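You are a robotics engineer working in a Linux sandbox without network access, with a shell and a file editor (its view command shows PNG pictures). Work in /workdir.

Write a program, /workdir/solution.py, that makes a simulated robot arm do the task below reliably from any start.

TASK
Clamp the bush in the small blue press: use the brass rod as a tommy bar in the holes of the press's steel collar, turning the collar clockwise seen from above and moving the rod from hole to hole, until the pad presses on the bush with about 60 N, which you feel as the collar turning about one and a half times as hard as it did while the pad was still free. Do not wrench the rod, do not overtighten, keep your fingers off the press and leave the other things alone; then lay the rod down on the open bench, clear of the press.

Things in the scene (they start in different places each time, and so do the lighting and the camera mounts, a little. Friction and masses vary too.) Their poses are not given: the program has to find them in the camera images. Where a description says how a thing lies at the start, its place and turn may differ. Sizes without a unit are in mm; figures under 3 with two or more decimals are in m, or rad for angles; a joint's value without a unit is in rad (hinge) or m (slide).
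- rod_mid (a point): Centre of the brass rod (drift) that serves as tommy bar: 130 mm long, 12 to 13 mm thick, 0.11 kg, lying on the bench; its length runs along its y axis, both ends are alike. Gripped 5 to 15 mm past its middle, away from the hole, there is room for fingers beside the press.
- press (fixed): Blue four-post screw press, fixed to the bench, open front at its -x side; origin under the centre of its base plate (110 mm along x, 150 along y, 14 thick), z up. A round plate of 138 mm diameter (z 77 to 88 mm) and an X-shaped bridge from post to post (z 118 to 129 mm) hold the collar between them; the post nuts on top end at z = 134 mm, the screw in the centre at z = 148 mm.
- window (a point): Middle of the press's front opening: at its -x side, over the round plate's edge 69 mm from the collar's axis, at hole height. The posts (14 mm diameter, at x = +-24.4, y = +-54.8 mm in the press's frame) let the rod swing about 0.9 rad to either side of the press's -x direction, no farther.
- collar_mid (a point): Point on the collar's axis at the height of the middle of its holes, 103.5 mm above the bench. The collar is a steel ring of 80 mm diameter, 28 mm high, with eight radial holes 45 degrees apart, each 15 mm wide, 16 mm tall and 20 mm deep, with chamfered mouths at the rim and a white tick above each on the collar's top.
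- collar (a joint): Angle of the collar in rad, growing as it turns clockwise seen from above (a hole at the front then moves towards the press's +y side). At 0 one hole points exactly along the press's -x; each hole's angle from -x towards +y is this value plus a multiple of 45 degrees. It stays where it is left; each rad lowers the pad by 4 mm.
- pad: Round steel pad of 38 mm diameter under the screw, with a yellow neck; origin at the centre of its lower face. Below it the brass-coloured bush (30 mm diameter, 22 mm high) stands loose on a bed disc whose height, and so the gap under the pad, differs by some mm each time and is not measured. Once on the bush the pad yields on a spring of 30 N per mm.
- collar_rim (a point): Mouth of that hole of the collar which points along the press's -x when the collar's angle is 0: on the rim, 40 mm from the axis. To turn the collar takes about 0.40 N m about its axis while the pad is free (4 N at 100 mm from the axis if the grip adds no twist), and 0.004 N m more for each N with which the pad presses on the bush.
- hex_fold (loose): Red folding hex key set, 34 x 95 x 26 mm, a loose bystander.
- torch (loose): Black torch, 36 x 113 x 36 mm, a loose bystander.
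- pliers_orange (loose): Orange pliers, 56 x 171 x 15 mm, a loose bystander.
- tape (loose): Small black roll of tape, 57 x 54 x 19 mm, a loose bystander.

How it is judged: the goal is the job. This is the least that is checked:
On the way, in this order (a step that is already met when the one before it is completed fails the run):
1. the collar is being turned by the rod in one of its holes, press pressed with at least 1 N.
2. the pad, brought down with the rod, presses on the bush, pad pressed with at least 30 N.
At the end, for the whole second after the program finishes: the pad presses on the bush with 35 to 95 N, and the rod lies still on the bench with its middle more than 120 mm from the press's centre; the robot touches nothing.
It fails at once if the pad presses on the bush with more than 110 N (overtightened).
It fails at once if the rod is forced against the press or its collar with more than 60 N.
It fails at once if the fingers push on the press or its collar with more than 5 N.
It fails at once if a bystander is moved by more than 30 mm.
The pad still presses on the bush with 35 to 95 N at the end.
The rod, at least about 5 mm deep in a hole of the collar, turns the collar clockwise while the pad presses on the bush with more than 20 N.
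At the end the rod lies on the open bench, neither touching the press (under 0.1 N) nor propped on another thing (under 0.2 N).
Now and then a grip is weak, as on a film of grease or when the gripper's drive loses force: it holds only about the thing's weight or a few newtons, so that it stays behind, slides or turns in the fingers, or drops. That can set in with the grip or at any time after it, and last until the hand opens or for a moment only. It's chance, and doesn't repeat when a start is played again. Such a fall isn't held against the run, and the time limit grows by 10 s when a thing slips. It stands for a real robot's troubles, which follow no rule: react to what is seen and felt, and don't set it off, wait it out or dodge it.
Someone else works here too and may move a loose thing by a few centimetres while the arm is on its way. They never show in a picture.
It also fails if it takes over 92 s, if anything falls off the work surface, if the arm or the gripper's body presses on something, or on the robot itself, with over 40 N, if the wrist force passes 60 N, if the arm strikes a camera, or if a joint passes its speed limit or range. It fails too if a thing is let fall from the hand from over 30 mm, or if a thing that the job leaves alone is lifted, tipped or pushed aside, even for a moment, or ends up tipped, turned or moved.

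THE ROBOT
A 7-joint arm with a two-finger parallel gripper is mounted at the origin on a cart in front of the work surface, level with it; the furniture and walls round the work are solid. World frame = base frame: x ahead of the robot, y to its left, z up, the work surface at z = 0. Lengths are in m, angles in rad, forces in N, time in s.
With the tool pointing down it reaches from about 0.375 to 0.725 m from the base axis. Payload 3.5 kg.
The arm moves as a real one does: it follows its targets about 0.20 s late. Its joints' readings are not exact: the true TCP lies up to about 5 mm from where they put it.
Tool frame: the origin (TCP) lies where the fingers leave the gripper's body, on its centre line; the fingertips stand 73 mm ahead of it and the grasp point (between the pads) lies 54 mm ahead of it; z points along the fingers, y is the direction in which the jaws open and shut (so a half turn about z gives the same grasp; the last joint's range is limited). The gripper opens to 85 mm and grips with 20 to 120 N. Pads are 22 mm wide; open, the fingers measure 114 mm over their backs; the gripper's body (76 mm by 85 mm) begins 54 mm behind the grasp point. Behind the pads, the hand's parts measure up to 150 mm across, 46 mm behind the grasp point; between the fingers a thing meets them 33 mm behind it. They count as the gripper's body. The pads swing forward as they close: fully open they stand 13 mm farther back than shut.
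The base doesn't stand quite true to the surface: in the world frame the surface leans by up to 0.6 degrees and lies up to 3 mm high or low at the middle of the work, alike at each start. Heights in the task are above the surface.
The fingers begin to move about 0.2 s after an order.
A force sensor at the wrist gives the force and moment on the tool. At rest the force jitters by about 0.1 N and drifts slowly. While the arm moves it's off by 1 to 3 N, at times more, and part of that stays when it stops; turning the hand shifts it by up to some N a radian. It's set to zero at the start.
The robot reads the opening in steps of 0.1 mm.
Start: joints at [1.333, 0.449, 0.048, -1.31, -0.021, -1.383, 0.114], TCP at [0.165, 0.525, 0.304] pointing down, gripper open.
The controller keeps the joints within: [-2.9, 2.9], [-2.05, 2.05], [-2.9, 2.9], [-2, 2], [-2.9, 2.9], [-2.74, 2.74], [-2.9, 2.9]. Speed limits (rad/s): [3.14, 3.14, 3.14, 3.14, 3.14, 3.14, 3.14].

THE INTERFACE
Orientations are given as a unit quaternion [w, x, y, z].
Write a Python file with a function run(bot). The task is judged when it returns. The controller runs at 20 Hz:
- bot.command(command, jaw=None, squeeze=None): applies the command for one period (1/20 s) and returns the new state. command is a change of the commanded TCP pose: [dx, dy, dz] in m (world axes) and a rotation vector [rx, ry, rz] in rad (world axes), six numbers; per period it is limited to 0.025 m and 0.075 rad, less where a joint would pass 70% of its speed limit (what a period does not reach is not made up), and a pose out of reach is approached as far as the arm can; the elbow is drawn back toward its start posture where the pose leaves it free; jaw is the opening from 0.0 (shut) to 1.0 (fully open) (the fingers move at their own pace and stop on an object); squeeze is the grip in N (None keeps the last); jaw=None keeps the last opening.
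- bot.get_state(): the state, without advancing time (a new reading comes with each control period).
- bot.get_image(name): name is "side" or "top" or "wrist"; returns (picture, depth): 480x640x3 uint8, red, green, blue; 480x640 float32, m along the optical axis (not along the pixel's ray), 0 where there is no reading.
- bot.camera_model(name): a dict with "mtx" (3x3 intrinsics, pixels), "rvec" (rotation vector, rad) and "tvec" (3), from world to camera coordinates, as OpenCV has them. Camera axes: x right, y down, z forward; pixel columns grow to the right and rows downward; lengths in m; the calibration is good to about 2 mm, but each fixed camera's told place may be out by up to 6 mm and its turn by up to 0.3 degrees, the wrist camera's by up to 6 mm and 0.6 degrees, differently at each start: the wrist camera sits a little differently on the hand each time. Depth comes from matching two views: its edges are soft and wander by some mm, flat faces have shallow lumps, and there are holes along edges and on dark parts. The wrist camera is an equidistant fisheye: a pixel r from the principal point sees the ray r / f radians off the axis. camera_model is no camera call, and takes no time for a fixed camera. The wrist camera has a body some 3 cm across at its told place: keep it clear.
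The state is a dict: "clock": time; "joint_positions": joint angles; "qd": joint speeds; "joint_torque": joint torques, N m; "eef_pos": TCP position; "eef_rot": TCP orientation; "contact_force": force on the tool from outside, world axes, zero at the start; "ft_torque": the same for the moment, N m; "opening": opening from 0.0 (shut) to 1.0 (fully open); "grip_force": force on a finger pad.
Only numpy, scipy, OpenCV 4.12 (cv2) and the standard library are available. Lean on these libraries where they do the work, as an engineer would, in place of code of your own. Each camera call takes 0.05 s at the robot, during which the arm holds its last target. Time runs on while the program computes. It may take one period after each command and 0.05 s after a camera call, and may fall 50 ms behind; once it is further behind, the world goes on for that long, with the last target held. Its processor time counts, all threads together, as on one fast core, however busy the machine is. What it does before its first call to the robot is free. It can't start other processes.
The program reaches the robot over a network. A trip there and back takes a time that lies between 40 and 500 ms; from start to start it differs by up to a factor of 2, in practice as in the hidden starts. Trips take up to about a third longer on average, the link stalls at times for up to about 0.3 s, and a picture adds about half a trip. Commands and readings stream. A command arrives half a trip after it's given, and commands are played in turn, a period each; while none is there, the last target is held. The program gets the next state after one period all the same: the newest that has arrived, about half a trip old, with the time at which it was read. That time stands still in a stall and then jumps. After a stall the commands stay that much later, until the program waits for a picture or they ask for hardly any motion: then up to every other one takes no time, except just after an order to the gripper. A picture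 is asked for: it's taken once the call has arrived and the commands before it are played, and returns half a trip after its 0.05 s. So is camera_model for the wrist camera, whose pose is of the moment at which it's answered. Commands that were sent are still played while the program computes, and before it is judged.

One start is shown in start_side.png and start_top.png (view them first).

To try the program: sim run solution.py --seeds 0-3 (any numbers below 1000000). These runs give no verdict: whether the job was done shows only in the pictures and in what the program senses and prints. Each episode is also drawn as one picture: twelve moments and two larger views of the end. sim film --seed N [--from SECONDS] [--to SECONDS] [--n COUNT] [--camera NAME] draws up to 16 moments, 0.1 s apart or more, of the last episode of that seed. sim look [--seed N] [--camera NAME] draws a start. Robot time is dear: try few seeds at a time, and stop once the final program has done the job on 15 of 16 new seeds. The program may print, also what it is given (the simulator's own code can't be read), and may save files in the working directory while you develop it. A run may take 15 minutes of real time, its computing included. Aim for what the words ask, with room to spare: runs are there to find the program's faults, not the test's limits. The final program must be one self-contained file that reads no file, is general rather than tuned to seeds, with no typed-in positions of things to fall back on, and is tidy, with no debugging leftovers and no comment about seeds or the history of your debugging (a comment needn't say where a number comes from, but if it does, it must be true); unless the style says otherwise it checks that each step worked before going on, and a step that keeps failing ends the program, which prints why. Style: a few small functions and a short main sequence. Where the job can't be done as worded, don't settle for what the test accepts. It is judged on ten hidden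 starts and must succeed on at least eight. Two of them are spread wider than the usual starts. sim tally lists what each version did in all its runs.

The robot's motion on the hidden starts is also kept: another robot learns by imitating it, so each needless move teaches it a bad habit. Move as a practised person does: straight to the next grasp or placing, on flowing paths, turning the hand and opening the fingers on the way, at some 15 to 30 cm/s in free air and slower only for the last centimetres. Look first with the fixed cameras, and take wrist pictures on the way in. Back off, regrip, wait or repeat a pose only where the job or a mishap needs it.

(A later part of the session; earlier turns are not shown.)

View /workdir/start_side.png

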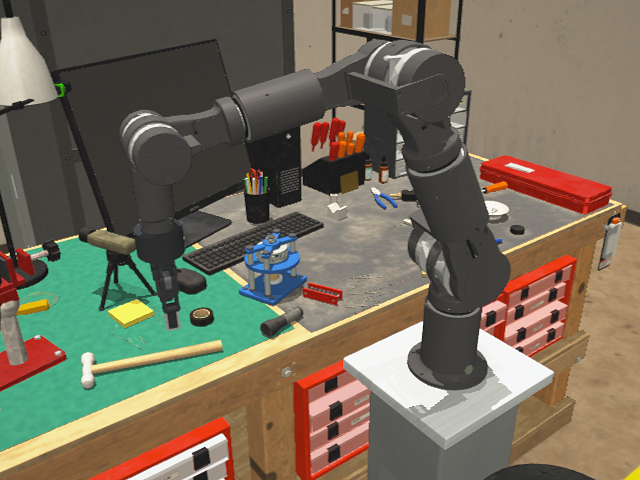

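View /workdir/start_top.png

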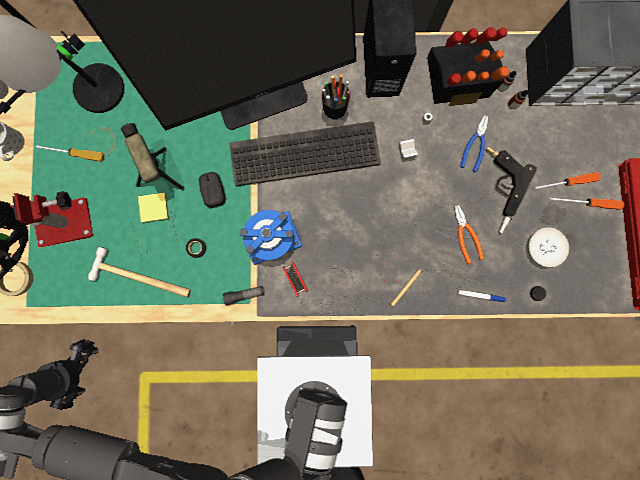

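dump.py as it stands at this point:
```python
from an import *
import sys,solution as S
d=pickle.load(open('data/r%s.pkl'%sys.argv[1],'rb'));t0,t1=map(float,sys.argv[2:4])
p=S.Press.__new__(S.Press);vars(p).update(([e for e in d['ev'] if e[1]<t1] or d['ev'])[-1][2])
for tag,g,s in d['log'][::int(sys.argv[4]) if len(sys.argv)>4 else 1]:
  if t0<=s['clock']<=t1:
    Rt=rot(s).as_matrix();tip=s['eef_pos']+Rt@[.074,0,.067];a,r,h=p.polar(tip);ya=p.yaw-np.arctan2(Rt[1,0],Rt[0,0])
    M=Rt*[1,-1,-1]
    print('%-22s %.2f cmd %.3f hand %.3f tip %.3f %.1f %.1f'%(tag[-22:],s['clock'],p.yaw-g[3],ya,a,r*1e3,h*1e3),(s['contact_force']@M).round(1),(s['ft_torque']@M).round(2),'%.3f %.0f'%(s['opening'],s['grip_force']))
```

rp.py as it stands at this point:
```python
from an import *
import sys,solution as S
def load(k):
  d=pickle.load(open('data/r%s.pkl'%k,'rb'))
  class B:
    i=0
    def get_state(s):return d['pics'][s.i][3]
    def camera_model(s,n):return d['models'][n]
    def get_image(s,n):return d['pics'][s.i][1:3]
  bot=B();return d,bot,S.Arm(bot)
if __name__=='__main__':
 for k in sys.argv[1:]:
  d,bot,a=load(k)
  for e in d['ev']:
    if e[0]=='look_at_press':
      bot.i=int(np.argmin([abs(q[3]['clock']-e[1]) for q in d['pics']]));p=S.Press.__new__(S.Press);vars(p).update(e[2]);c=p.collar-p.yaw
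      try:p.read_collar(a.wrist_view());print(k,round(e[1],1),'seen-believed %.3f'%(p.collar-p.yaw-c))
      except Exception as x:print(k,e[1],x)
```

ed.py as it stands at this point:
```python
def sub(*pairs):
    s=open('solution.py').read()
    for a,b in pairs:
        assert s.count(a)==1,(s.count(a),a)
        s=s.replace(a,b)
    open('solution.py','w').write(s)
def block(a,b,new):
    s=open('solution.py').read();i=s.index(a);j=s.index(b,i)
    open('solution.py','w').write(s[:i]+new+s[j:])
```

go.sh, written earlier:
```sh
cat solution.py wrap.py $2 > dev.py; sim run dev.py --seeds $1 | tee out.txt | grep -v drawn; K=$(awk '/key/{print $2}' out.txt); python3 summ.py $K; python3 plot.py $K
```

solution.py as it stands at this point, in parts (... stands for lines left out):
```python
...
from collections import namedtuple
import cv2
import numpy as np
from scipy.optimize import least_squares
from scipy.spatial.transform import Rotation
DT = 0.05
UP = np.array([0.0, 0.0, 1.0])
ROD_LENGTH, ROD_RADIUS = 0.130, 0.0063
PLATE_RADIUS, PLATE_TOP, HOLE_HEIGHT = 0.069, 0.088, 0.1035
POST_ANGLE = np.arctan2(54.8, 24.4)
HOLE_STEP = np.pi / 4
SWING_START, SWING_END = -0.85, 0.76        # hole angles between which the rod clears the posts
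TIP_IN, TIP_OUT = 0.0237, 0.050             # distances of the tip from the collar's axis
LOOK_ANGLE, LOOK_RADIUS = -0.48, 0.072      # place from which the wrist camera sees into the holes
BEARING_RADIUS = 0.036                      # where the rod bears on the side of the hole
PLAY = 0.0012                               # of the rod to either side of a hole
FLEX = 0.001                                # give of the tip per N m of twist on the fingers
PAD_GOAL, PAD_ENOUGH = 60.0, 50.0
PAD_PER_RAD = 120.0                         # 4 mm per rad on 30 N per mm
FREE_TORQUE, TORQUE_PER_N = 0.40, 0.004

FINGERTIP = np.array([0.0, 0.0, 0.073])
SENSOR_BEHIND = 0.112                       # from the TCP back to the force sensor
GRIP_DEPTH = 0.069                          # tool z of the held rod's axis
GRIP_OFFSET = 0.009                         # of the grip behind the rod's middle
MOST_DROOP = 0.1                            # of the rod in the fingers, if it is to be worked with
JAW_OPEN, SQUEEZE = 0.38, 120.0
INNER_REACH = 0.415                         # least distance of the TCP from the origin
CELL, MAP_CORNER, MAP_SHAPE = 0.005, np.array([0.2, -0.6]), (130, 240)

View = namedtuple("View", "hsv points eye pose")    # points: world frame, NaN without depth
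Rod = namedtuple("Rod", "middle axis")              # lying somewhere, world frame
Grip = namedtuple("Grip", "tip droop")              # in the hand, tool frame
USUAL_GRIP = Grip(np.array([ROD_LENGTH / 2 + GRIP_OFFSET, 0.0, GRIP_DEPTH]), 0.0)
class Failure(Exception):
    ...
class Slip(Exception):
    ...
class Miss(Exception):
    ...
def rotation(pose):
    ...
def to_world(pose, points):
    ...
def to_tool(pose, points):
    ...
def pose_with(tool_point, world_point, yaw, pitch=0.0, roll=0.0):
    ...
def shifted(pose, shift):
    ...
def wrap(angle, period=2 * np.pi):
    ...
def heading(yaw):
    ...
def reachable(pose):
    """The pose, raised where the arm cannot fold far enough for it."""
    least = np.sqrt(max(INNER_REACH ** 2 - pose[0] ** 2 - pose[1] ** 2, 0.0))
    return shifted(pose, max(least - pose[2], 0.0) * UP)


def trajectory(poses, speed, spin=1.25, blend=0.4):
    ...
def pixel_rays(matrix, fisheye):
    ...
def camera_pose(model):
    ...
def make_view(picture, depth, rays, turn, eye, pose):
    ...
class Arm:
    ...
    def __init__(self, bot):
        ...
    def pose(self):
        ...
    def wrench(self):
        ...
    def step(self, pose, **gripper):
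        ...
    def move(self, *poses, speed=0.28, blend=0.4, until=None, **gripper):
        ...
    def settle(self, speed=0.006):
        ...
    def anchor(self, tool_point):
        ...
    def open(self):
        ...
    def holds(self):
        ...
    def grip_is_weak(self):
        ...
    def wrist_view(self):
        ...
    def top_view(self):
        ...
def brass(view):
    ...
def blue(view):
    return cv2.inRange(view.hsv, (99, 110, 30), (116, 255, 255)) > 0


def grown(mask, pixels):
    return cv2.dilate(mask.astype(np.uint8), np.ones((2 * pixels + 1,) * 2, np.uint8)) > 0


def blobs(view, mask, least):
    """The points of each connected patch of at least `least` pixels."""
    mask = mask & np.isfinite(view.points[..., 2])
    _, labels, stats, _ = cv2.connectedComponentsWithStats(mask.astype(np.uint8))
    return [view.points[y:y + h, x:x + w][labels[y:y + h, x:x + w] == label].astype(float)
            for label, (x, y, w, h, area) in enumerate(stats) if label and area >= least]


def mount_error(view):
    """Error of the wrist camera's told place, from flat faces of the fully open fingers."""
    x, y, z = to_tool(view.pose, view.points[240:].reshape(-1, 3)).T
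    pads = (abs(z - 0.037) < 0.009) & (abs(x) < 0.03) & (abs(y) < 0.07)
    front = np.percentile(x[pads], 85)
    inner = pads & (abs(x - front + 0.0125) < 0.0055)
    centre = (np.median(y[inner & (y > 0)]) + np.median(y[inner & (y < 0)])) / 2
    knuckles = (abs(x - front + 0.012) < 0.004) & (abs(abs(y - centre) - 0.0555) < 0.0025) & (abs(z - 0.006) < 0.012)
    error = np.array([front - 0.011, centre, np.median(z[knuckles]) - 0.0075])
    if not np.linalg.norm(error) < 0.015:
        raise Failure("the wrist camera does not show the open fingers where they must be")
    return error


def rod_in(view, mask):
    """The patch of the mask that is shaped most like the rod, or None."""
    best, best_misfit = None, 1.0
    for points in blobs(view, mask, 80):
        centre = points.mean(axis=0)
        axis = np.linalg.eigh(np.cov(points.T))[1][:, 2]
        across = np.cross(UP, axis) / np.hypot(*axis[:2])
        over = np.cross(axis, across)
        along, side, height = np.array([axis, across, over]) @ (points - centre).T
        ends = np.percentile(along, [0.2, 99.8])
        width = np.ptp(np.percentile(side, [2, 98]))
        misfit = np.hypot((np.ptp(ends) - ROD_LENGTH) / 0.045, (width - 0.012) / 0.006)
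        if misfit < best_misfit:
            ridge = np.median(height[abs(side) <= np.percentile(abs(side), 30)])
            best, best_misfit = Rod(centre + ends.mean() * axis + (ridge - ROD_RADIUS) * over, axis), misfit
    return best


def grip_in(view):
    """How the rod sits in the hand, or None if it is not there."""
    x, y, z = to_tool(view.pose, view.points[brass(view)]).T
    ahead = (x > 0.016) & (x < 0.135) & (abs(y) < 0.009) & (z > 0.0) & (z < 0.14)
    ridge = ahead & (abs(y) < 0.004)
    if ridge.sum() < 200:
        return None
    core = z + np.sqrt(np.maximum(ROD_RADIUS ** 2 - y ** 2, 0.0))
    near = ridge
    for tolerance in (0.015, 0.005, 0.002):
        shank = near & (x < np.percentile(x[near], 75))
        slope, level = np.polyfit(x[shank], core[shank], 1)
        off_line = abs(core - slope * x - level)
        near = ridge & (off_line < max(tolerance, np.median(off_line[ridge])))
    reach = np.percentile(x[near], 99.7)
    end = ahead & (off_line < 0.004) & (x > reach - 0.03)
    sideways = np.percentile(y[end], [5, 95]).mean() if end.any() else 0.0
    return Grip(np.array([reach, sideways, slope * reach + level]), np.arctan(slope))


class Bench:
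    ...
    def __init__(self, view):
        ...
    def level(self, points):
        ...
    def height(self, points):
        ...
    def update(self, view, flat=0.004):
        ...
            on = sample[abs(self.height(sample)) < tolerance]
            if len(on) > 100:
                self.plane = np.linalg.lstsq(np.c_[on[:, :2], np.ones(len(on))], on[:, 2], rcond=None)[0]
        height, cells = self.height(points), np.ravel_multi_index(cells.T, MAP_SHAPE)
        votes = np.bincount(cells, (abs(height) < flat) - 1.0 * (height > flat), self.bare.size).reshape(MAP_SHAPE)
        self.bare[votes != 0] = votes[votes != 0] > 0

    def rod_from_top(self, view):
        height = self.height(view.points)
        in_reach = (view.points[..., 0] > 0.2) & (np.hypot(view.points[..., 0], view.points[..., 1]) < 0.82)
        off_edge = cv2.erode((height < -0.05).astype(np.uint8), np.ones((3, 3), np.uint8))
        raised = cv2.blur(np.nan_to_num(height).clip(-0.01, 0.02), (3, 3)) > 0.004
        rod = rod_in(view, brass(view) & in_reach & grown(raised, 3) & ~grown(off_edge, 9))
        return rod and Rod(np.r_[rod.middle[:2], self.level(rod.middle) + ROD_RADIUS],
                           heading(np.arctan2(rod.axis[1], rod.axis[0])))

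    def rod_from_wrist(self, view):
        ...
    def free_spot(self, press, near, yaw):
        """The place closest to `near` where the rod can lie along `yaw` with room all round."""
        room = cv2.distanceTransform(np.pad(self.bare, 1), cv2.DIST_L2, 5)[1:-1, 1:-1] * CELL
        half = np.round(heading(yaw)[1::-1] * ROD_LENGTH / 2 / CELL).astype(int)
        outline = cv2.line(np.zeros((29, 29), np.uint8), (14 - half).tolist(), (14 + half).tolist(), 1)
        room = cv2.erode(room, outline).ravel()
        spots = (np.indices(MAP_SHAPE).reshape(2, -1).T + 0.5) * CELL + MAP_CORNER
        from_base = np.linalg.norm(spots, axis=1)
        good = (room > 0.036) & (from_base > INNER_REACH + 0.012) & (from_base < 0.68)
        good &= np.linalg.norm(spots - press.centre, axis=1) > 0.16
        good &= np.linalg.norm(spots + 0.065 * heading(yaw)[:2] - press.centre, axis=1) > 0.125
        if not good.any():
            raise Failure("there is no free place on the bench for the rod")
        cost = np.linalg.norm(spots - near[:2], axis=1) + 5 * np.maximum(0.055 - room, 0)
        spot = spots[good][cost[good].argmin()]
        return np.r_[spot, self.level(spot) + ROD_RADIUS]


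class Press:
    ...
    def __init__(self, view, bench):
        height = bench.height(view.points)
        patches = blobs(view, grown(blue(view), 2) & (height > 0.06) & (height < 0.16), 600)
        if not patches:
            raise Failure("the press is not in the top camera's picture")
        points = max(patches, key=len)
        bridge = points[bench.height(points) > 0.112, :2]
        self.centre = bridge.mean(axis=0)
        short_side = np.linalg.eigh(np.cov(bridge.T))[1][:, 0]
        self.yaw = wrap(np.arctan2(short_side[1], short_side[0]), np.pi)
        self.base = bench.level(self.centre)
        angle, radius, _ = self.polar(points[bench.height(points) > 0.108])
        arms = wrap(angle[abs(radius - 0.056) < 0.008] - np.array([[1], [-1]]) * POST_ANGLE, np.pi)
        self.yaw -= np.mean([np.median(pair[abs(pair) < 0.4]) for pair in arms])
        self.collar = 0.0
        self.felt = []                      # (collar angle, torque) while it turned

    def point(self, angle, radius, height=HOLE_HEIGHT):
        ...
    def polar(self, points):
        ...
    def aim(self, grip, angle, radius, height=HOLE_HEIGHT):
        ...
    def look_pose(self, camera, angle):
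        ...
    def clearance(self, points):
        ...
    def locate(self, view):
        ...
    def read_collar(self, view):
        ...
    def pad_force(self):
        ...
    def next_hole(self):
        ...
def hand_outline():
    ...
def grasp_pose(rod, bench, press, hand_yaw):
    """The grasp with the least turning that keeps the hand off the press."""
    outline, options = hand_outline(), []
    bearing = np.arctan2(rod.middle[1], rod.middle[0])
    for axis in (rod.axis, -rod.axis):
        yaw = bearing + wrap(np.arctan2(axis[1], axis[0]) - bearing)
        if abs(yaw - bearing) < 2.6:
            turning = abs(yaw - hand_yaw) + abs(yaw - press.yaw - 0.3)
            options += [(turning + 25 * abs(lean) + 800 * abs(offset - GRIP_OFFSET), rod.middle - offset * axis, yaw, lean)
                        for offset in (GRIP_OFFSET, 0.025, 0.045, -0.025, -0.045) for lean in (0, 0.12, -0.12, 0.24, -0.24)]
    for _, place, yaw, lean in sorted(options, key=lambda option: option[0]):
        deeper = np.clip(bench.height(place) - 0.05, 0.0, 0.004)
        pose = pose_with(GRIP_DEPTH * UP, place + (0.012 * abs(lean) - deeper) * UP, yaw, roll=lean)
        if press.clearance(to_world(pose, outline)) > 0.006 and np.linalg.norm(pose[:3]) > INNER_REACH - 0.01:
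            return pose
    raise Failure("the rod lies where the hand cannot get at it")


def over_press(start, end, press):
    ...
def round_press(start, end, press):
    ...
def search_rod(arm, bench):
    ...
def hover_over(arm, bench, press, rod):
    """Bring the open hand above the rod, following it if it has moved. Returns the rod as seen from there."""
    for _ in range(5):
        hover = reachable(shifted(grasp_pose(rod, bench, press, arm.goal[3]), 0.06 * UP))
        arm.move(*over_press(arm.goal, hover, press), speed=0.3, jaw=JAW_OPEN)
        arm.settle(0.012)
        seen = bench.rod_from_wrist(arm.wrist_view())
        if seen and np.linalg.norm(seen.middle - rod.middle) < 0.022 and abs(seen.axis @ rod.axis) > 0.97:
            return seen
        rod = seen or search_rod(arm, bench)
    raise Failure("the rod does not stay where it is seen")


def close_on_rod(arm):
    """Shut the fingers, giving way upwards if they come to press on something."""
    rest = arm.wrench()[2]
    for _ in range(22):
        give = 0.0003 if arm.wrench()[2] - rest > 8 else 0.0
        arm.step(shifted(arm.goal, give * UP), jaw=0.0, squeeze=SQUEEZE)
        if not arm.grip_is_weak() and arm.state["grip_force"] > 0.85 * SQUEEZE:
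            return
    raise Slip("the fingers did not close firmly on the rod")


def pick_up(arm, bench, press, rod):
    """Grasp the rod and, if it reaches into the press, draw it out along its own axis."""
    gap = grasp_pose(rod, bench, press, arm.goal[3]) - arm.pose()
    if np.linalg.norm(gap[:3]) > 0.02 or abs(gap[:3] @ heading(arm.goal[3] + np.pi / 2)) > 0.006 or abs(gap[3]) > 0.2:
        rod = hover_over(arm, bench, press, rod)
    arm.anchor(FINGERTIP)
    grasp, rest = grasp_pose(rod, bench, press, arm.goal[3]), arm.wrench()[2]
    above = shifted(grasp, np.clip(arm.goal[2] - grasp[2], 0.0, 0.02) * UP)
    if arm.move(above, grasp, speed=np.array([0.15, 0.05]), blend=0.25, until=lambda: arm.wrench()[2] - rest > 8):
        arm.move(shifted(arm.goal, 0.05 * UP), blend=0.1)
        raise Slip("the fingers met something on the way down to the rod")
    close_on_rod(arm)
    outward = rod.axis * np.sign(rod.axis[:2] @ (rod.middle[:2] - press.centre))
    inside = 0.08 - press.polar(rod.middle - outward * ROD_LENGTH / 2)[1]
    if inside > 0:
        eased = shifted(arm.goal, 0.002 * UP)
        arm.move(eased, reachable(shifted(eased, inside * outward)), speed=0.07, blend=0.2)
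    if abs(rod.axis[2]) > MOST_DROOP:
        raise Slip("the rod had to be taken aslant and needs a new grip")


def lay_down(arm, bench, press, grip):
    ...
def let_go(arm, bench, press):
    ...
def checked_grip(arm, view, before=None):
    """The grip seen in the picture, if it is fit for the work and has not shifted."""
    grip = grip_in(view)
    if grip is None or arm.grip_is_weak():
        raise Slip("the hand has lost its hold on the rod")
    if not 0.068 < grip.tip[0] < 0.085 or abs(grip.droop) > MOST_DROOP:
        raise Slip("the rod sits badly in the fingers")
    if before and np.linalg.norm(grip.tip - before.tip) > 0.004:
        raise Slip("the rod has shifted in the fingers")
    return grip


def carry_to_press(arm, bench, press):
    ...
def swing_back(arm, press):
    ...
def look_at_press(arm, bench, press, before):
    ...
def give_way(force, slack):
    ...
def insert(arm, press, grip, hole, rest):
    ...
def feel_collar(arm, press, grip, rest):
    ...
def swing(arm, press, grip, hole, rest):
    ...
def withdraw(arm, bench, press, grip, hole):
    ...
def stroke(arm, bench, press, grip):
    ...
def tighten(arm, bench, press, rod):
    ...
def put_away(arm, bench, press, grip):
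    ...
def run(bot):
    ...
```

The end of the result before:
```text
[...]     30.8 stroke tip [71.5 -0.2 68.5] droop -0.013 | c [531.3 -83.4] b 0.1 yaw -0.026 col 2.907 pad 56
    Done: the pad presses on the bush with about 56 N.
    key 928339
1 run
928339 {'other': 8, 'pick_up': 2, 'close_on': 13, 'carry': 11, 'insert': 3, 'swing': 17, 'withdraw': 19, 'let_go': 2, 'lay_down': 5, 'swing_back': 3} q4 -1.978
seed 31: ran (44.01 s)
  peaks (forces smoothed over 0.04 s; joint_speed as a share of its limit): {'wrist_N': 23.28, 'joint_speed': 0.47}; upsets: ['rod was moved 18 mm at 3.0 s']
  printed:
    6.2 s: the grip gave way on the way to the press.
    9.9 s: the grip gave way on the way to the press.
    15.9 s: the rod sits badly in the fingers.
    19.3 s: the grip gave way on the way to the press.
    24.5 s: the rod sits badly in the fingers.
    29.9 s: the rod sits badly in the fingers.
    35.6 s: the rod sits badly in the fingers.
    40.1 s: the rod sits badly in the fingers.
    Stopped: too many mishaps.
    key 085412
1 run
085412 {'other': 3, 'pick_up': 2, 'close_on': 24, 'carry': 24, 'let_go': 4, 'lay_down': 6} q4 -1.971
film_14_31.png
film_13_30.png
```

```bash
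cd /workdir; python3 dump.py 085412 5.3 6.5; python3 dump.py 085412 12.2 14 2; python3 -c "
from rp import *
d,b,a=load('085412');print(a.camera_place);o=[]
for b.i,p in enumerate(d['pics'][:22]):
  if b.i<2:continue
  v=a.wrist_view();print(b.i,round(p[3]['clock'],1),p[3]['eef_pos'],round(p[3]['opening'],3),round(p[3]['grip_force']),S.grip_in(v));o.append(p[1][60:440,210:410,::-1])
cv2.imwrite('b.png',np.vstack([np.hstack(o[:10]),np.hstack(o[10:20])]))
for k in '089585 285162 817809 408277 967187 948348 798348 886084 928339'.split():print(k,load(k)[2].camera_place)"
```

View /workdir/b.png

```text
n/pick_up/close_on_rod 5.33 cmd -1.568 hand -1.570 tip -1.031 201.3 12.5 [-0.4  0.  -0.2] [0.01 0.02 0.02] 0.380 0
n/pick_up/close_on_rod 5.38 cmd -1.568 hand -1.570 tip -1.031 201.5 12.0 [-0.3  0.1  0.3] [ 0.01  0.03 -0.01] 0.380 0
n/pick_up/close_on_rod 5.43 cmd -1.568 hand -1.570 tip -1.031 201.7 11.6 [-0.2  0.1  0.2] [-0.01  0.03  0.  ] 0.311 0
n/pick_up/close_on_rod 5.47 cmd -1.568 hand -1.570 tip -1.031 201.7 11.4 [-0.2  0.1  0.6] [0.   0.03 0.  ] 0.239 0
n/pick_up/close_on_rod 5.53 cmd -1.568 hand -1.570 tip -1.029 201.9 11.2 [ 1.9 -0.6 16.8] [-0.3  -0.31  0.01] 0.140 33
n/pick_up/close_on_rod 5.58 cmd -1.568 hand -1.570 tip -1.029 201.9 11.5 [ 1.5 -0.4 16.3] [-0.17 -0.28 -0.01] 0.108 120
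en/carry_to_press/move 5.63 cmd -1.568 hand -1.570 tip -1.029 201.9 11.5 [ 1.8 -0.4 17.6] [-0.19 -0.32 -0.01] 0.108 121
en/carry_to_press/move 5.68 cmd -1.568 hand -1.570 tip -1.029 201.9 11.5 [ 1.4 -0.5 15.8] [-0.16 -0.26 -0.01] 0.108 120
en/carry_to_press/move 5.72 cmd -1.568 hand -1.570 tip -1.029 201.9 11.5 [ 1.2 -0.4 14.4] [-0.13 -0.24 -0.  ] 0.108 120
en/carry_to_press/move 5.78 cmd -1.568 hand -1.570 tip -1.029 201.9 11.6 [ 0.7 -0.4 10.6] [-0.11 -0.15 -0.  ] 0.108 120
en/carry_to_press/move 5.83 cmd -1.567 hand -1.570 tip -1.029 201.9 11.6 [ 0.1 -0.2  3.4] [-0.02 -0.02  0.01] 0.108 119
en/carry_to_press/move 5.88 cmd -1.560 hand -1.569 tip -1.030 201.8 12.1 [-0.   0.5 -2.1] [0.   0.02 0.  ] 0.108 118
en/carry_to_press/move 5.93 cmd -1.543 hand -1.569 tip -1.025 201.9 15.4 [ 1.   0.6 -2.8] [-0.01  0.04  0.  ] 0.108 118
en/carry_to_press/move 5.97 cmd -1.513 hand -1.567 tip -1.020 202.0 19.5 [ 0.2  2.  -2.4] [ 0.02  0.02 -0.01] 0.108 118
en/carry_to_press/move 6.03 cmd -1.469 hand -1.562 tip -1.019 202.1 26.4 [-1.   1.  -2.1] [0.01 0.03 0.01] 0.108 118
en/carry_to_press/move 6.08 cmd -1.415 hand -1.548 tip -1.023 201.8 36.0 [-0.6 -0.  -2.3] [ 0.03  0.17 -0.01] 0.108 118
en/carry_to_press/move 6.13 cmd -1.355 hand -1.532 tip -1.024 199.4 44.3 [ 0.7  1.1 -1.3] [ 0.08  0.08 -0.01] 0.108 118
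en/carry_to_press/move 6.18 cmd -1.292 hand -1.507 tip -1.027 195.0 52.1 [-1.7 -0.7 -2.3] [-0.05  0.1  -0.02] 0.141 32
tighten/let_go/settle  6.22 cmd -1.292 hand -1.478 tip -1.025 190.3 57.6 [-1.2 -1.9  0.2] [-0.03  0.06 -0.  ] 0.148 12
tighten/let_go/settle  6.28 cmd -1.292 hand -1.430 tip -1.015 182.1 63.7 [-1.5 -1.6 -2.4] [0.02 0.04 0.01] 0.104 112
tighten/let_go/settle  6.33 cmd -1.292 hand -1.390 tip -1.004 174.5 67.6 [-0.9  0.1 -0.5] [0.03 0.02 0.  ] 0.101 121
tighten/let_go/settle  6.38 cmd -1.292 hand -1.363 tip -0.990 167.1 70.6 [ 3.4 -0.6 -1.1] [-0.03 -0.17 -0.01] 0.101 121
tighten/let_go/settle  6.42 cmd -1.292 hand -1.345 tip -0.981 163.5 72.1 [ 1.6 -0.1 -1.5] [-0.01 -0.06 -0.01] 0.101 122
tighten/let_go/settle  6.48 cmd -1.292 hand -1.325 tip -0.976 161.2 73.6 [ 0.6  0.4 -1.5] [ 0.01  0.01 -0.01] 0.101 122
let_go/lay_down/open   12.24 cmd -1.286 hand -1.288 tip -0.561 300.4 13.0 [-0.   0.1 -1.8] [ 0.01  0.03 -0.  ] 0.142 27
let_go/lay_down/open   12.34 cmd -1.286 hand -1.287 tip -0.560 300.5 12.5 [-0.  -0.2 -1.6] [-0.01  0.02  0.01] 0.142 27
let_go/lay_down/open   12.43 cmd -1.286 hand -1.287 tip -0.560 300.6 12.3 [ 0.1 -0.1 -0.3] [-0.    0.02  0.  ] 0.240 0
tighten/let_go/open    12.54 cmd -1.286 hand -1.287 tip -0.559 300.6 12.2 [ 0.1 -0.1 -0.4] [ 0.01  0.01 -0.  ] 0.379 0
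hten/search_rod/settle 12.64 cmd -1.286 hand -1.287 tip -0.560 300.6 12.1 [ 0.1  0.1 -0.3] [0.   0.02 0.  ] 0.380 0
tighten/pick_up/move   12.93 cmd -1.286 hand -1.287 tip -0.559 300.7 12.0 [ 0.   0.2 -0. ] [0.   0.02 0.01] 0.380 0
tighten/pick_up/move   13.03 cmd -1.283 hand -1.287 tip -0.559 300.7 12.0 [-0.3  0.3 -0.2] [0.   0.02 0.  ] 0.380 0
tighten/pick_up/move   13.13 cmd -1.281 hand -1.284 tip -0.559 300.9 11.5 [-0.6  0.7  0. ] [0.01 0.03 0.  ] 0.380 0
n/pick_up/close_on_rod 13.23 cmd -1.281 hand -1.282 tip -0.558 300.0 10.7 [-0.6  0.3 -0.2] [-0.    0.01 -0.01] 0.380 0
n/pick_up/close_on_rod 13.32 cmd -1.281 hand -1.282 tip -0.558 299.1 10.2 [-0.3 -0.  -0.8] [-0.    0.01  0.  ] 0.380 0
n/pick_up/close_on_rod 13.43 cmd -1.281 hand -1.285 tip -0.556 298.0 9.9 [ 0.1  0.6 -0.3] [0.01 0.01 0.  ] 0.311 0
n/pick_up/close_on_rod 13.46 cmd -1.281 hand -1.285 tip -0.556 297.6 9.8 [-0.2 -0.4 -0.4] [0.01 0.   0.01] 0.253 0
n/pick_up/close_on_rod 13.63 cmd -1.281 hand -1.285 tip -0.555 297.9 10.1 [ 3.4 -1.4 23.4] [-0.34 -0.63  0.02] 0.108 121
en/carry_to_press/move 13.73 cmd -1.281 hand -1.285 tip -0.555 297.9 10.1 [ 3.2 -1.6 23.1] [-0.33 -0.62  0.03] 0.108 121
en/carry_to_press/move 13.83 cmd -1.281 hand -1.285 tip -0.555 297.9 10.1 [ 3.  -1.7 22.9] [-0.34 -0.62  0.04] 0.108 121
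en/carry_to_press/move 13.93 cmd -1.275 hand -1.285 tip -0.556 297.9 10.1 [ 2.5 -1.5 15.6] [-0.31 -0.5   0.04] 0.106 120
[ 0.0716  0.0036 -0.0685]
2 4.2 [ 0.5081 -0.2845  0.134 ] 0.38 0 Grip(tip=array([ 0.0866, -0.0023,  0.1292]), droop=np.float64(0.006852151828711616))
3 6.7 [ 0.492  -0.2283  0.1393] 0.101 122 Grip(tip=array([0.0735, 0.0009, 0.0791]), droop=np.float64(0.1028209576553278))
4 8.7 [ 0.4288 -0.2343  0.0772] 0.38 0 Grip(tip=array([0.0739, 0.0012, 0.0806]), droop=np.float64(0.11609729642836672))
5 10.8 [ 0.4314 -0.2219  0.087 ] 0.142 27 Grip(tip=array([0.0683, 0.0007, 0.0701]), droop=np.float64(0.008928265715797365))
6 12.9 [ 0.331  -0.2767  0.0756] 0.38 0 Grip(tip=array([0.0686, 0.001 , 0.0723]), droop=np.float64(0.026117282552225462))
7 15.9 [ 0.4594 -0.0954  0.1699] 0.106 118 Grip(tip=array([0.0658, 0.0009, 0.0704]), droop=np.float64(0.013252280835014384))
8 16.1 [ 0.4589 -0.0955  0.1702] 0.106 118 Grip(tip=array([0.0657, 0.0008, 0.0703]), droop=np.float64(0.010728925544788659))
9 18.2 [ 0.4104 -0.1131  0.076 ] 0.38 0 Grip(tip=array([0.0658, 0.0006, 0.0714]), droop=np.float64(0.008441685959696148))
10 19.9 [ 0.4252 -0.1073  0.138 ] 0.09 118 Grip(tip=array([0.0655, 0.0008, 0.0766]), droop=np.float64(0.018811323128642775))
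11 22.1 [ 0.4547 -0.1878  0.0826] 0.38 0 Grip(tip=array([0.0662, 0.0012, 0.0777]), droop=np.float64(0.017392825723117684))
12 24.5 [ 0.4592 -0.0951  0.1711] 0.104 119 Grip(tip=array([0.0676, 0.0008, 0.071 ]), droop=np.float64(-0.0004910209884092652))
13 24.8 [ 0.4592 -0.0947  0.1712] 0.104 119 Grip(tip=array([0.0676, 0.0008, 0.071 ]), droop=np.float64(-0.0008520870526442044))
14 27.3 [ 0.5848 -0.1883  0.0809] 0.38 0 Grip(tip=array([0.0678, 0.0011, 0.0739]), droop=np.float64(-0.001678624263911809))
15 29.9 [ 0.4589 -0.0954  0.1707] 0.105 119 Grip(tip=array([0.068 , 0.0007, 0.0703]), droop=np.float64(0.0023894414122592193))
16 30.2 [ 0.4588 -0.0952  0.1708] 0.105 119 Grip(tip=array([0.068 , 0.0007, 0.0703]), droop=np.float64(0.0015933909165020605))
17 33.0 [ 0.4492 -0.2986  0.0786] 0.38 0 Grip(tip=array([0.0683, 0.0008, 0.0727]), droop=np.float64(0.004530442954900172))
18 35.6 [ 0.4589 -0.0953  0.1704] 0.106 119 Grip(tip=array([0.0676, 0.0007, 0.0698]), droop=np.float64(0.0027678082581301866))
19 36.0 [ 0.4586 -0.0951  0.1704] 0.106 119 Grip(tip=array([0.0676, 0.0008, 0.0698]), droop=np.float64(0.0015371405224011523))
20 38.0 [ 0.4093 -0.1134  0.0743] 0.38 0 Grip(tip=array([0.068 , 0.0006, 0.0691]), droop=np.float64(-0.0005127981243389218))
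21 40.1 [ 0.4587 -0.0946  0.1699] 0.108 118 Grip(tip=array([0.0662, 0.0007, 0.0691]), droop=np.float64(-0.003933462054459284))
089585 [ 0.0742  0.0073 -0.0667]
285162 [ 0.0727  0.0077 -0.0678]
817809 [ 0.0758  0.007  -0.0639]
408277 [ 0.077   0.007  -0.0709]
967187 [ 0.0792  0.0062 -0.0708]
948348 [ 0.071   0.0087 -0.0649]
798348 [ 0.0771  0.0112 -0.0682]
886084 [ 0.0769  0.0117 -0.0679]
928339 [ 0.0781  0.0074 -0.0712]
```

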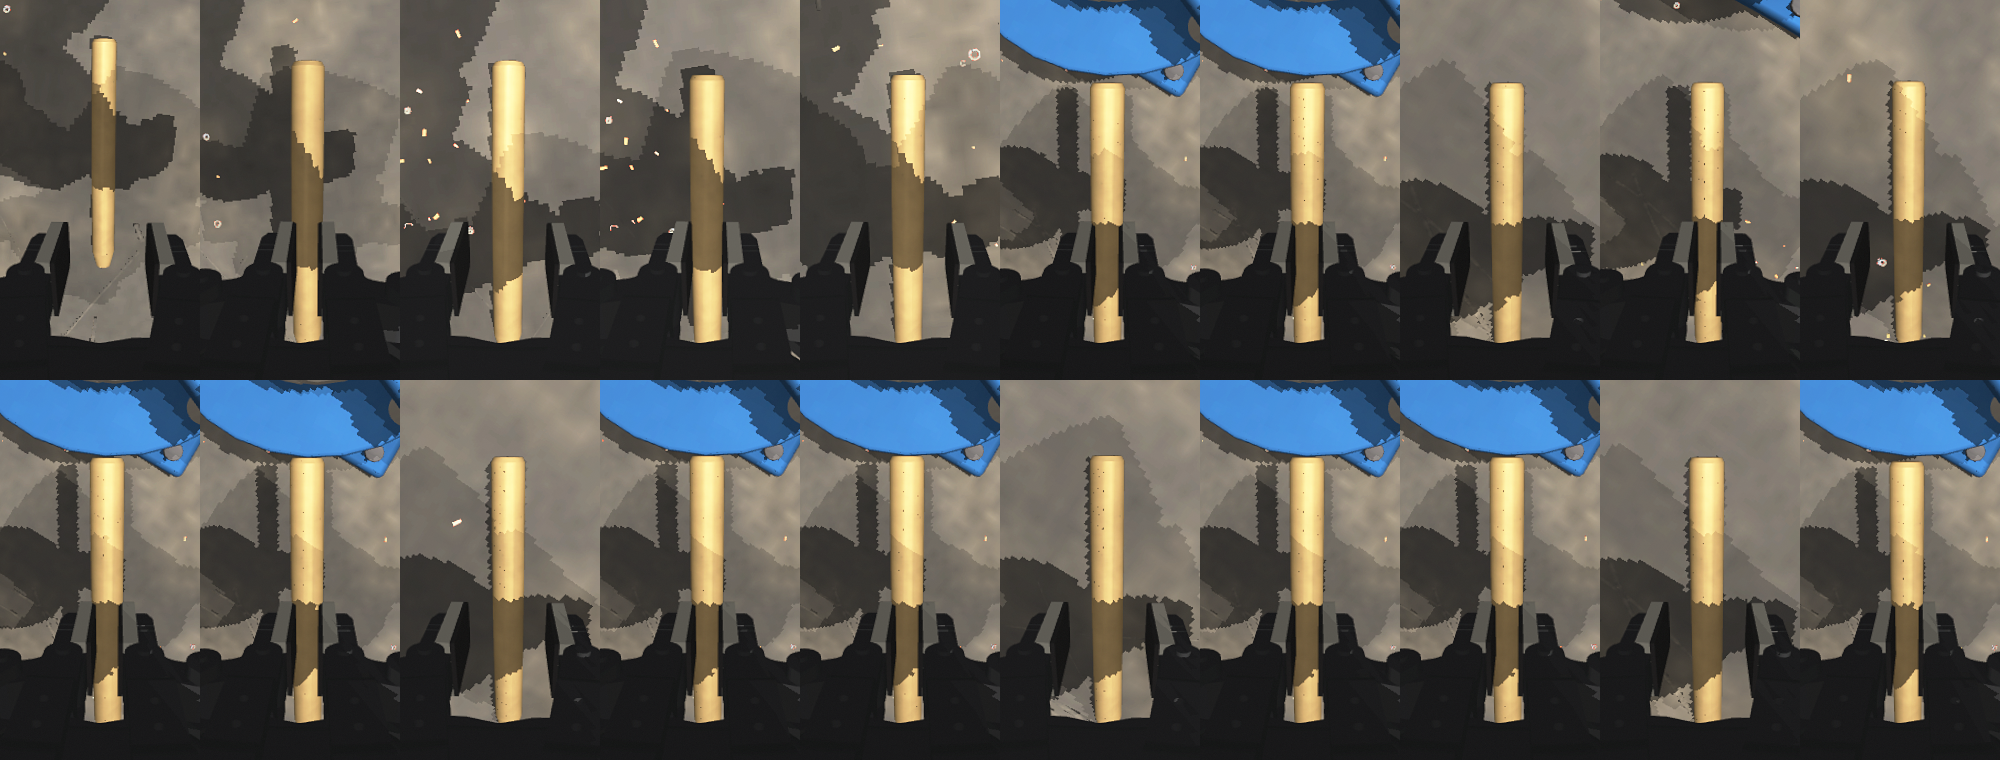

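```bash
cd /workdir; python3 - <<'E'
from ed import *
block("def blobs(","def mount_error",'''def blobs(view, mask, least):
    """The rows and columns of each connected patch of at least `least` pixels."""
    mask = mask & np.isfinite(view.points[..., 2])
    _, labels, stats, _ = cv2.connectedComponentsWithStats(mask.astype(np.uint8))
    return [np.argwhere(labels[y:y + h, x:x + w] == label) + [y, x]
            for label, (x, y, w, h, area) in enumerate(stats) if label and area >= least]


def is_cut_off(view, pixel, level):
    """Whether the pixel is at the picture's border or next to something higher than `level`."""
    around = view.points[max(pixel[0] - 6, 0):pixel[0] + 7, max(pixel[1] - 6, 0):pixel[1] + 7, 2]
    return around.shape != (13, 13) or np.count_nonzero(around > level) > 8


''')
block("def rod_in(","def grip_in",'''def rod_in(view, mask):
    """The patch of the mask that is shaped most like the rod, or None. One end may be hidden."""
    best, best_misfit = None, 1.0
    for pixels in blobs(view, mask, 80):
        points = view.points[tuple(pixels.T)].astype(float)
        centre = points.mean(axis=0)
        axis = np.linalg.eigh(np.cov(points.T))[1][:, 2]
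        across = np.cross(UP, axis) / np.hypot(*axis[:2])
        over = np.cross(axis, across)
        along, side, height = np.array([axis, across, over]) @ (points - centre).T
        ends = np.percentile(along, [0.2, 99.8])
        width = np.ptp(np.percentile(side, [2, 98]))
        misfit = np.hypot((np.ptp(ends) - ROD_LENGTH) / 0.05, (width - 0.012) / 0.006)
        if misfit < best_misfit:
            centre += (np.median(height[abs(side) <= np.percentile(abs(side), 30)]) - ROD_RADIUS) * over
            cut = np.array([is_cut_off(view, pixels[index], centre[2] + end * axis[2] + 2 * ROD_RADIUS)
                            for index, end in zip((along.argmin(), along.argmax()), ends)])
            middles = ends + [ROD_LENGTH / 2, -ROD_LENGTH / 2]
            best, best_misfit = Rod(centre + middles[~cut | cut.all()].mean() * axis, axis), misfit
    return best


''')
sub(("points = max(patches, key=len)","points = view.points[tuple(max(patches, key=len).T)].astype(float)"),
('''    def rod_from_top(''','''    def remove(self, rod):
        """Mark the place from which the rod was taken as bare."""
        ends = [((rod.middle + side * ROD_LENGTH / 2 * rod.axis)[:2] - MAP_CORNER) // CELL for side in (-1, 1)]
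        if self.height(rod.middle) < 2 * ROD_RADIUS:
            cv2.line(self.bare, *(end[::-1].astype(int).tolist() for end in ends), 1, 7)

    def rod_from_top('''),
("    close_on_rod(arm)\n    outward","    close_on_rod(arm)\n    bench.remove(rod)\n    outward"),
("    if not 0.068 < grip.tip[0] < 0.085 or abs(grip.droop) > MOST_DROOP:","    at_pads = grip.tip[2] - grip.tip[0] * np.tan(grip.droop)\n    if not 0.067 < grip.tip[0] < 0.085 or abs(grip.droop) > MOST_DROOP or at_pads > FINGERTIP[2]:"))
E
python3 -c "
from rp import *
for k in('085412','928339'):
 d,b,a=load(k);B=S.Bench(S.make_view(*d['pics'][1][1:3],S.pixel_rays(d['models']['top']['mtx'],False),*S.camera_pose(d['models']['top']),None))
 for b.i,p in enumerate(d['pics']):
  if b.i>1 and p[3]['opening']>.3:
    v=a.wrist_view();r=B.rod_from_wrist(v);g=S.grip_in(v);print(b.i,r and (S.to_tool(v.pose,r.middle),r.axis),g and g.tip[0]-.065)
"
cat solution.py > probe.py; cat >> probe.py <<'E'
def run(bot):
    a=Arm(bot);P=lambda r,z:np.r_[r*heading(-.4)[:2],z,-.4,0,0]
    a.move(np.r_[.42,.1,.3,.2,0,0],P(.44,.26),P(.43,.095),speed=.4)
    for r in(.40,.385,.37,.35):
        a.move(P(r,.095),speed=.1,blend=.2);a.settle(.02);print(r,np.hypot(*a.pose()[:2]).round(4),a.pose().round(3),a.state['joint_positions'].round(3))
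E
sim run probe.py --seeds 20; sim film --seed 30 --from 11 --to 20 --n 12 --camera wrist
```

```text
2 (array([ 0.0219, -0.0027,  0.1281]), array([-0.1164,  0.9932, -0.0057])) 0.02163655803285379
4 (array([0.0096, 0.0007, 0.0733]), array([-0.1648, -0.9862,  0.0142])) 0.008879256731999588
6 (array([0.0039, 0.0007, 0.0708]), array([-0.1694, -0.9854,  0.0151])) 0.0036250211677950894
9 (array([0.001 , 0.0003, 0.0709]), array([-0.8281, -0.5606,  0.0001])) 0.0007931418527192674
11 (array([0.0015, 0.0008, 0.0766]), array([-0.8299, -0.5578, -0.0011])) 0.0012131067129991374
14 (array([0.0031, 0.0008, 0.0739]), array([-0.8277, -0.5612, -0.0005])) 0.0028135639097658788
17 (array([0.0036, 0.0005, 0.0725]), array([-0.8267, -0.5627,  0.0023])) 0.0032640467890219377
20 (array([0.0032, 0.0004, 0.0692]), array([-0.8272, -0.5619, -0.0005])) 0.0029715180815746145
23 (array([0.0017, 0.0003, 0.0718]), array([-0.8272, -0.5619,  0.0019])) 0.0015174659161822646
2 (array([ 0.0122, -0.0034,  0.122 ]), array([-0.9273,  0.3741, -0.0156])) 0.011580888544495196
6 (array([0.0101, 0.0002, 0.071 ]), array([-0.8705,  0.4921, -0.0126])) 0.009016142738293459
11 (array([0.0086, 0.0001, 0.1484]), array([-0.9773, -0.2112, -0.0144])) None
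seed 20: ran (7.19 s)
  peaks (forces smoothed over 0.04 s; joint_speed as a share of its limit): {'wrist_N': 2.4, 'joint_speed': 0.28}; upsets: ['rod was moved 26 mm at 2.5 s']
  printed:
    0.4 0.4014 [ 0.371 -0.154  0.097 -0.395 -0.002 -0.004] [ 0.075  0.536 -0.427 -1.937  0.316 -0.732 -0.141]
    0.385 0.3864 [ 0.357 -0.149  0.098 -0.396 -0.004 -0.004] [ 0.113  0.524 -0.464 -1.973  0.341 -0.717 -0.161]
    0.37 0.3713 [ 0.343 -0.143  0.098 -0.397 -0.005 -0.003] [ 0.194  0.542 -0.563 -1.993  0.425 -0.719 -0.232]
    0.35 0.3514 [ 0.324 -0.136  0.097 -0.398 -0.003 -0.004] [ 0.339  0.628 -0.766 -1.999  0.625 -0.761 -0.405]
seed 20 drawn, picture: /workdir/pics/film_15_20.png
1 run
picture: /workdir/pics/part_0_30.png
```

View /workdir/pics/part_0_30.png

```bash
cd /workdir; python3 - <<'E'
from ed import *
sub(("np.linalg.norm(pose[:3]) > INNER_REACH - 0.01","0.335 < np.hypot(*pose[:2]) < 0.76"),
("hover = reachable(shifted(grasp_pose(rod, bench, press, arm.goal[3]), 0.06 * UP))","hover = shifted(grasp_pose(rod, bench, press, arm.goal[3]), 0.06 * UP)"),
("INNER_REACH = 0.415                         # least distance of the TCP from the origin","INNER_REACH = 0.41                          # least comfortable distance of the TCP from the origin"),
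("INNER_REACH + 0.012","INNER_REACH"),("raised where the arm cannot fold far enough for it","raised where it would fold the arm too tightly"))
E
sed -i 's/jaw=.2)/jaw=.4)/' faults.py
for m in 0 1; do echo $m > mode.txt; bash go.sh $((30+m)) faults.py; done; ls -t pics | head -2
```

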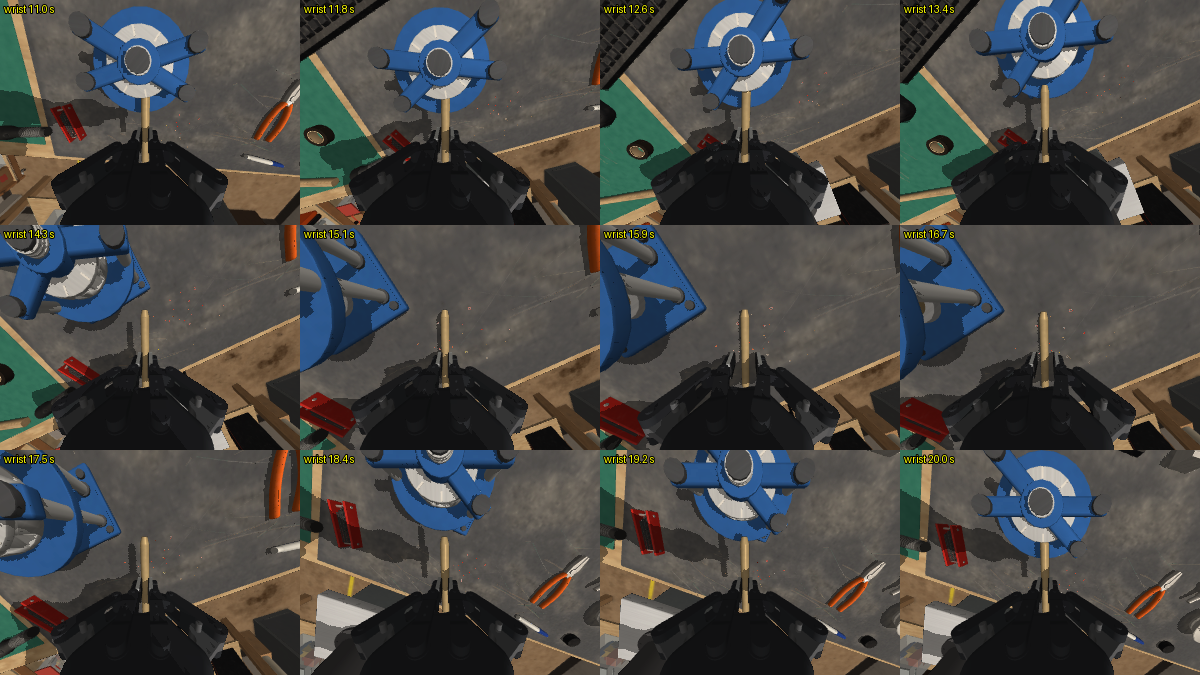

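```text
seed 30: ran (35.09 s, 0.06 s of it while the program computed)
  peaks (forces smoothed over 0.04 s; joint_speed as a share of its limit): {'wrist_N': 16.49, 'joint_speed': 0.52}
  printed:
    inject 11.5083
    13.0 s: the grip gave way while turning.
    24.0 stroke tip [73.4  0.1 67.8] droop -0.012 | c [531.3 -83.9] b 0.4 yaw -0.032 col 2.308 pad 0
    30.5 stroke tip [73.4 -0.1 67.8] droop -0.013 | c [531.4 -83.4] b 0.1 yaw -0.027 col 2.869 pad 56
    Done: the pad presses on the bush with about 56 N.
    key 928339
1 run
928339 {'other': 6, 'pick_up': 2, 'close_on': 3, 'carry': 7, 'insert': 3, 'swing': 15, 'withdraw': 16, 'let_go': 1, 'lay_down': 3, 'swing_back': 4} q4 -1.979
seed 31: ran (35.75 s, 0.06 s of it while the program computed)
  peaks (forces smoothed over 0.04 s; joint_speed as a share of its limit): {'wrist_N': 24.2, 'joint_speed': 0.53}; upsets: ['rod was moved 18 mm at 3.0 s']
  printed:
    13.6 stroke tip [74.4  0.9 70.6] droop 0.019 | c [575.5 -20.5] b -0.4 yaw 0.055 col 1.554 pad 0
    inject 14.3833
    14.7 s: the grip gave way between two holes.
    31.2 stroke tip [73.4  0.8 70.6] droop 0.018 | c [575.3 -21.4] b -0.5 yaw 0.054 col 3.034 pad 56
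    Done: the pad presses on the bush with about 56 N.
    key 085412
1 run
085412 {'other': 3, 'pick_up': 2, 'close_on': 23, 'carry': 20, 'insert': 3, 'swing': 24, 'withdraw': 25, 'swing_back': 3, 'let_go': 5, 'lay_down': 3} q4 -1.989
film_17_31.png
film_16_30.png
```

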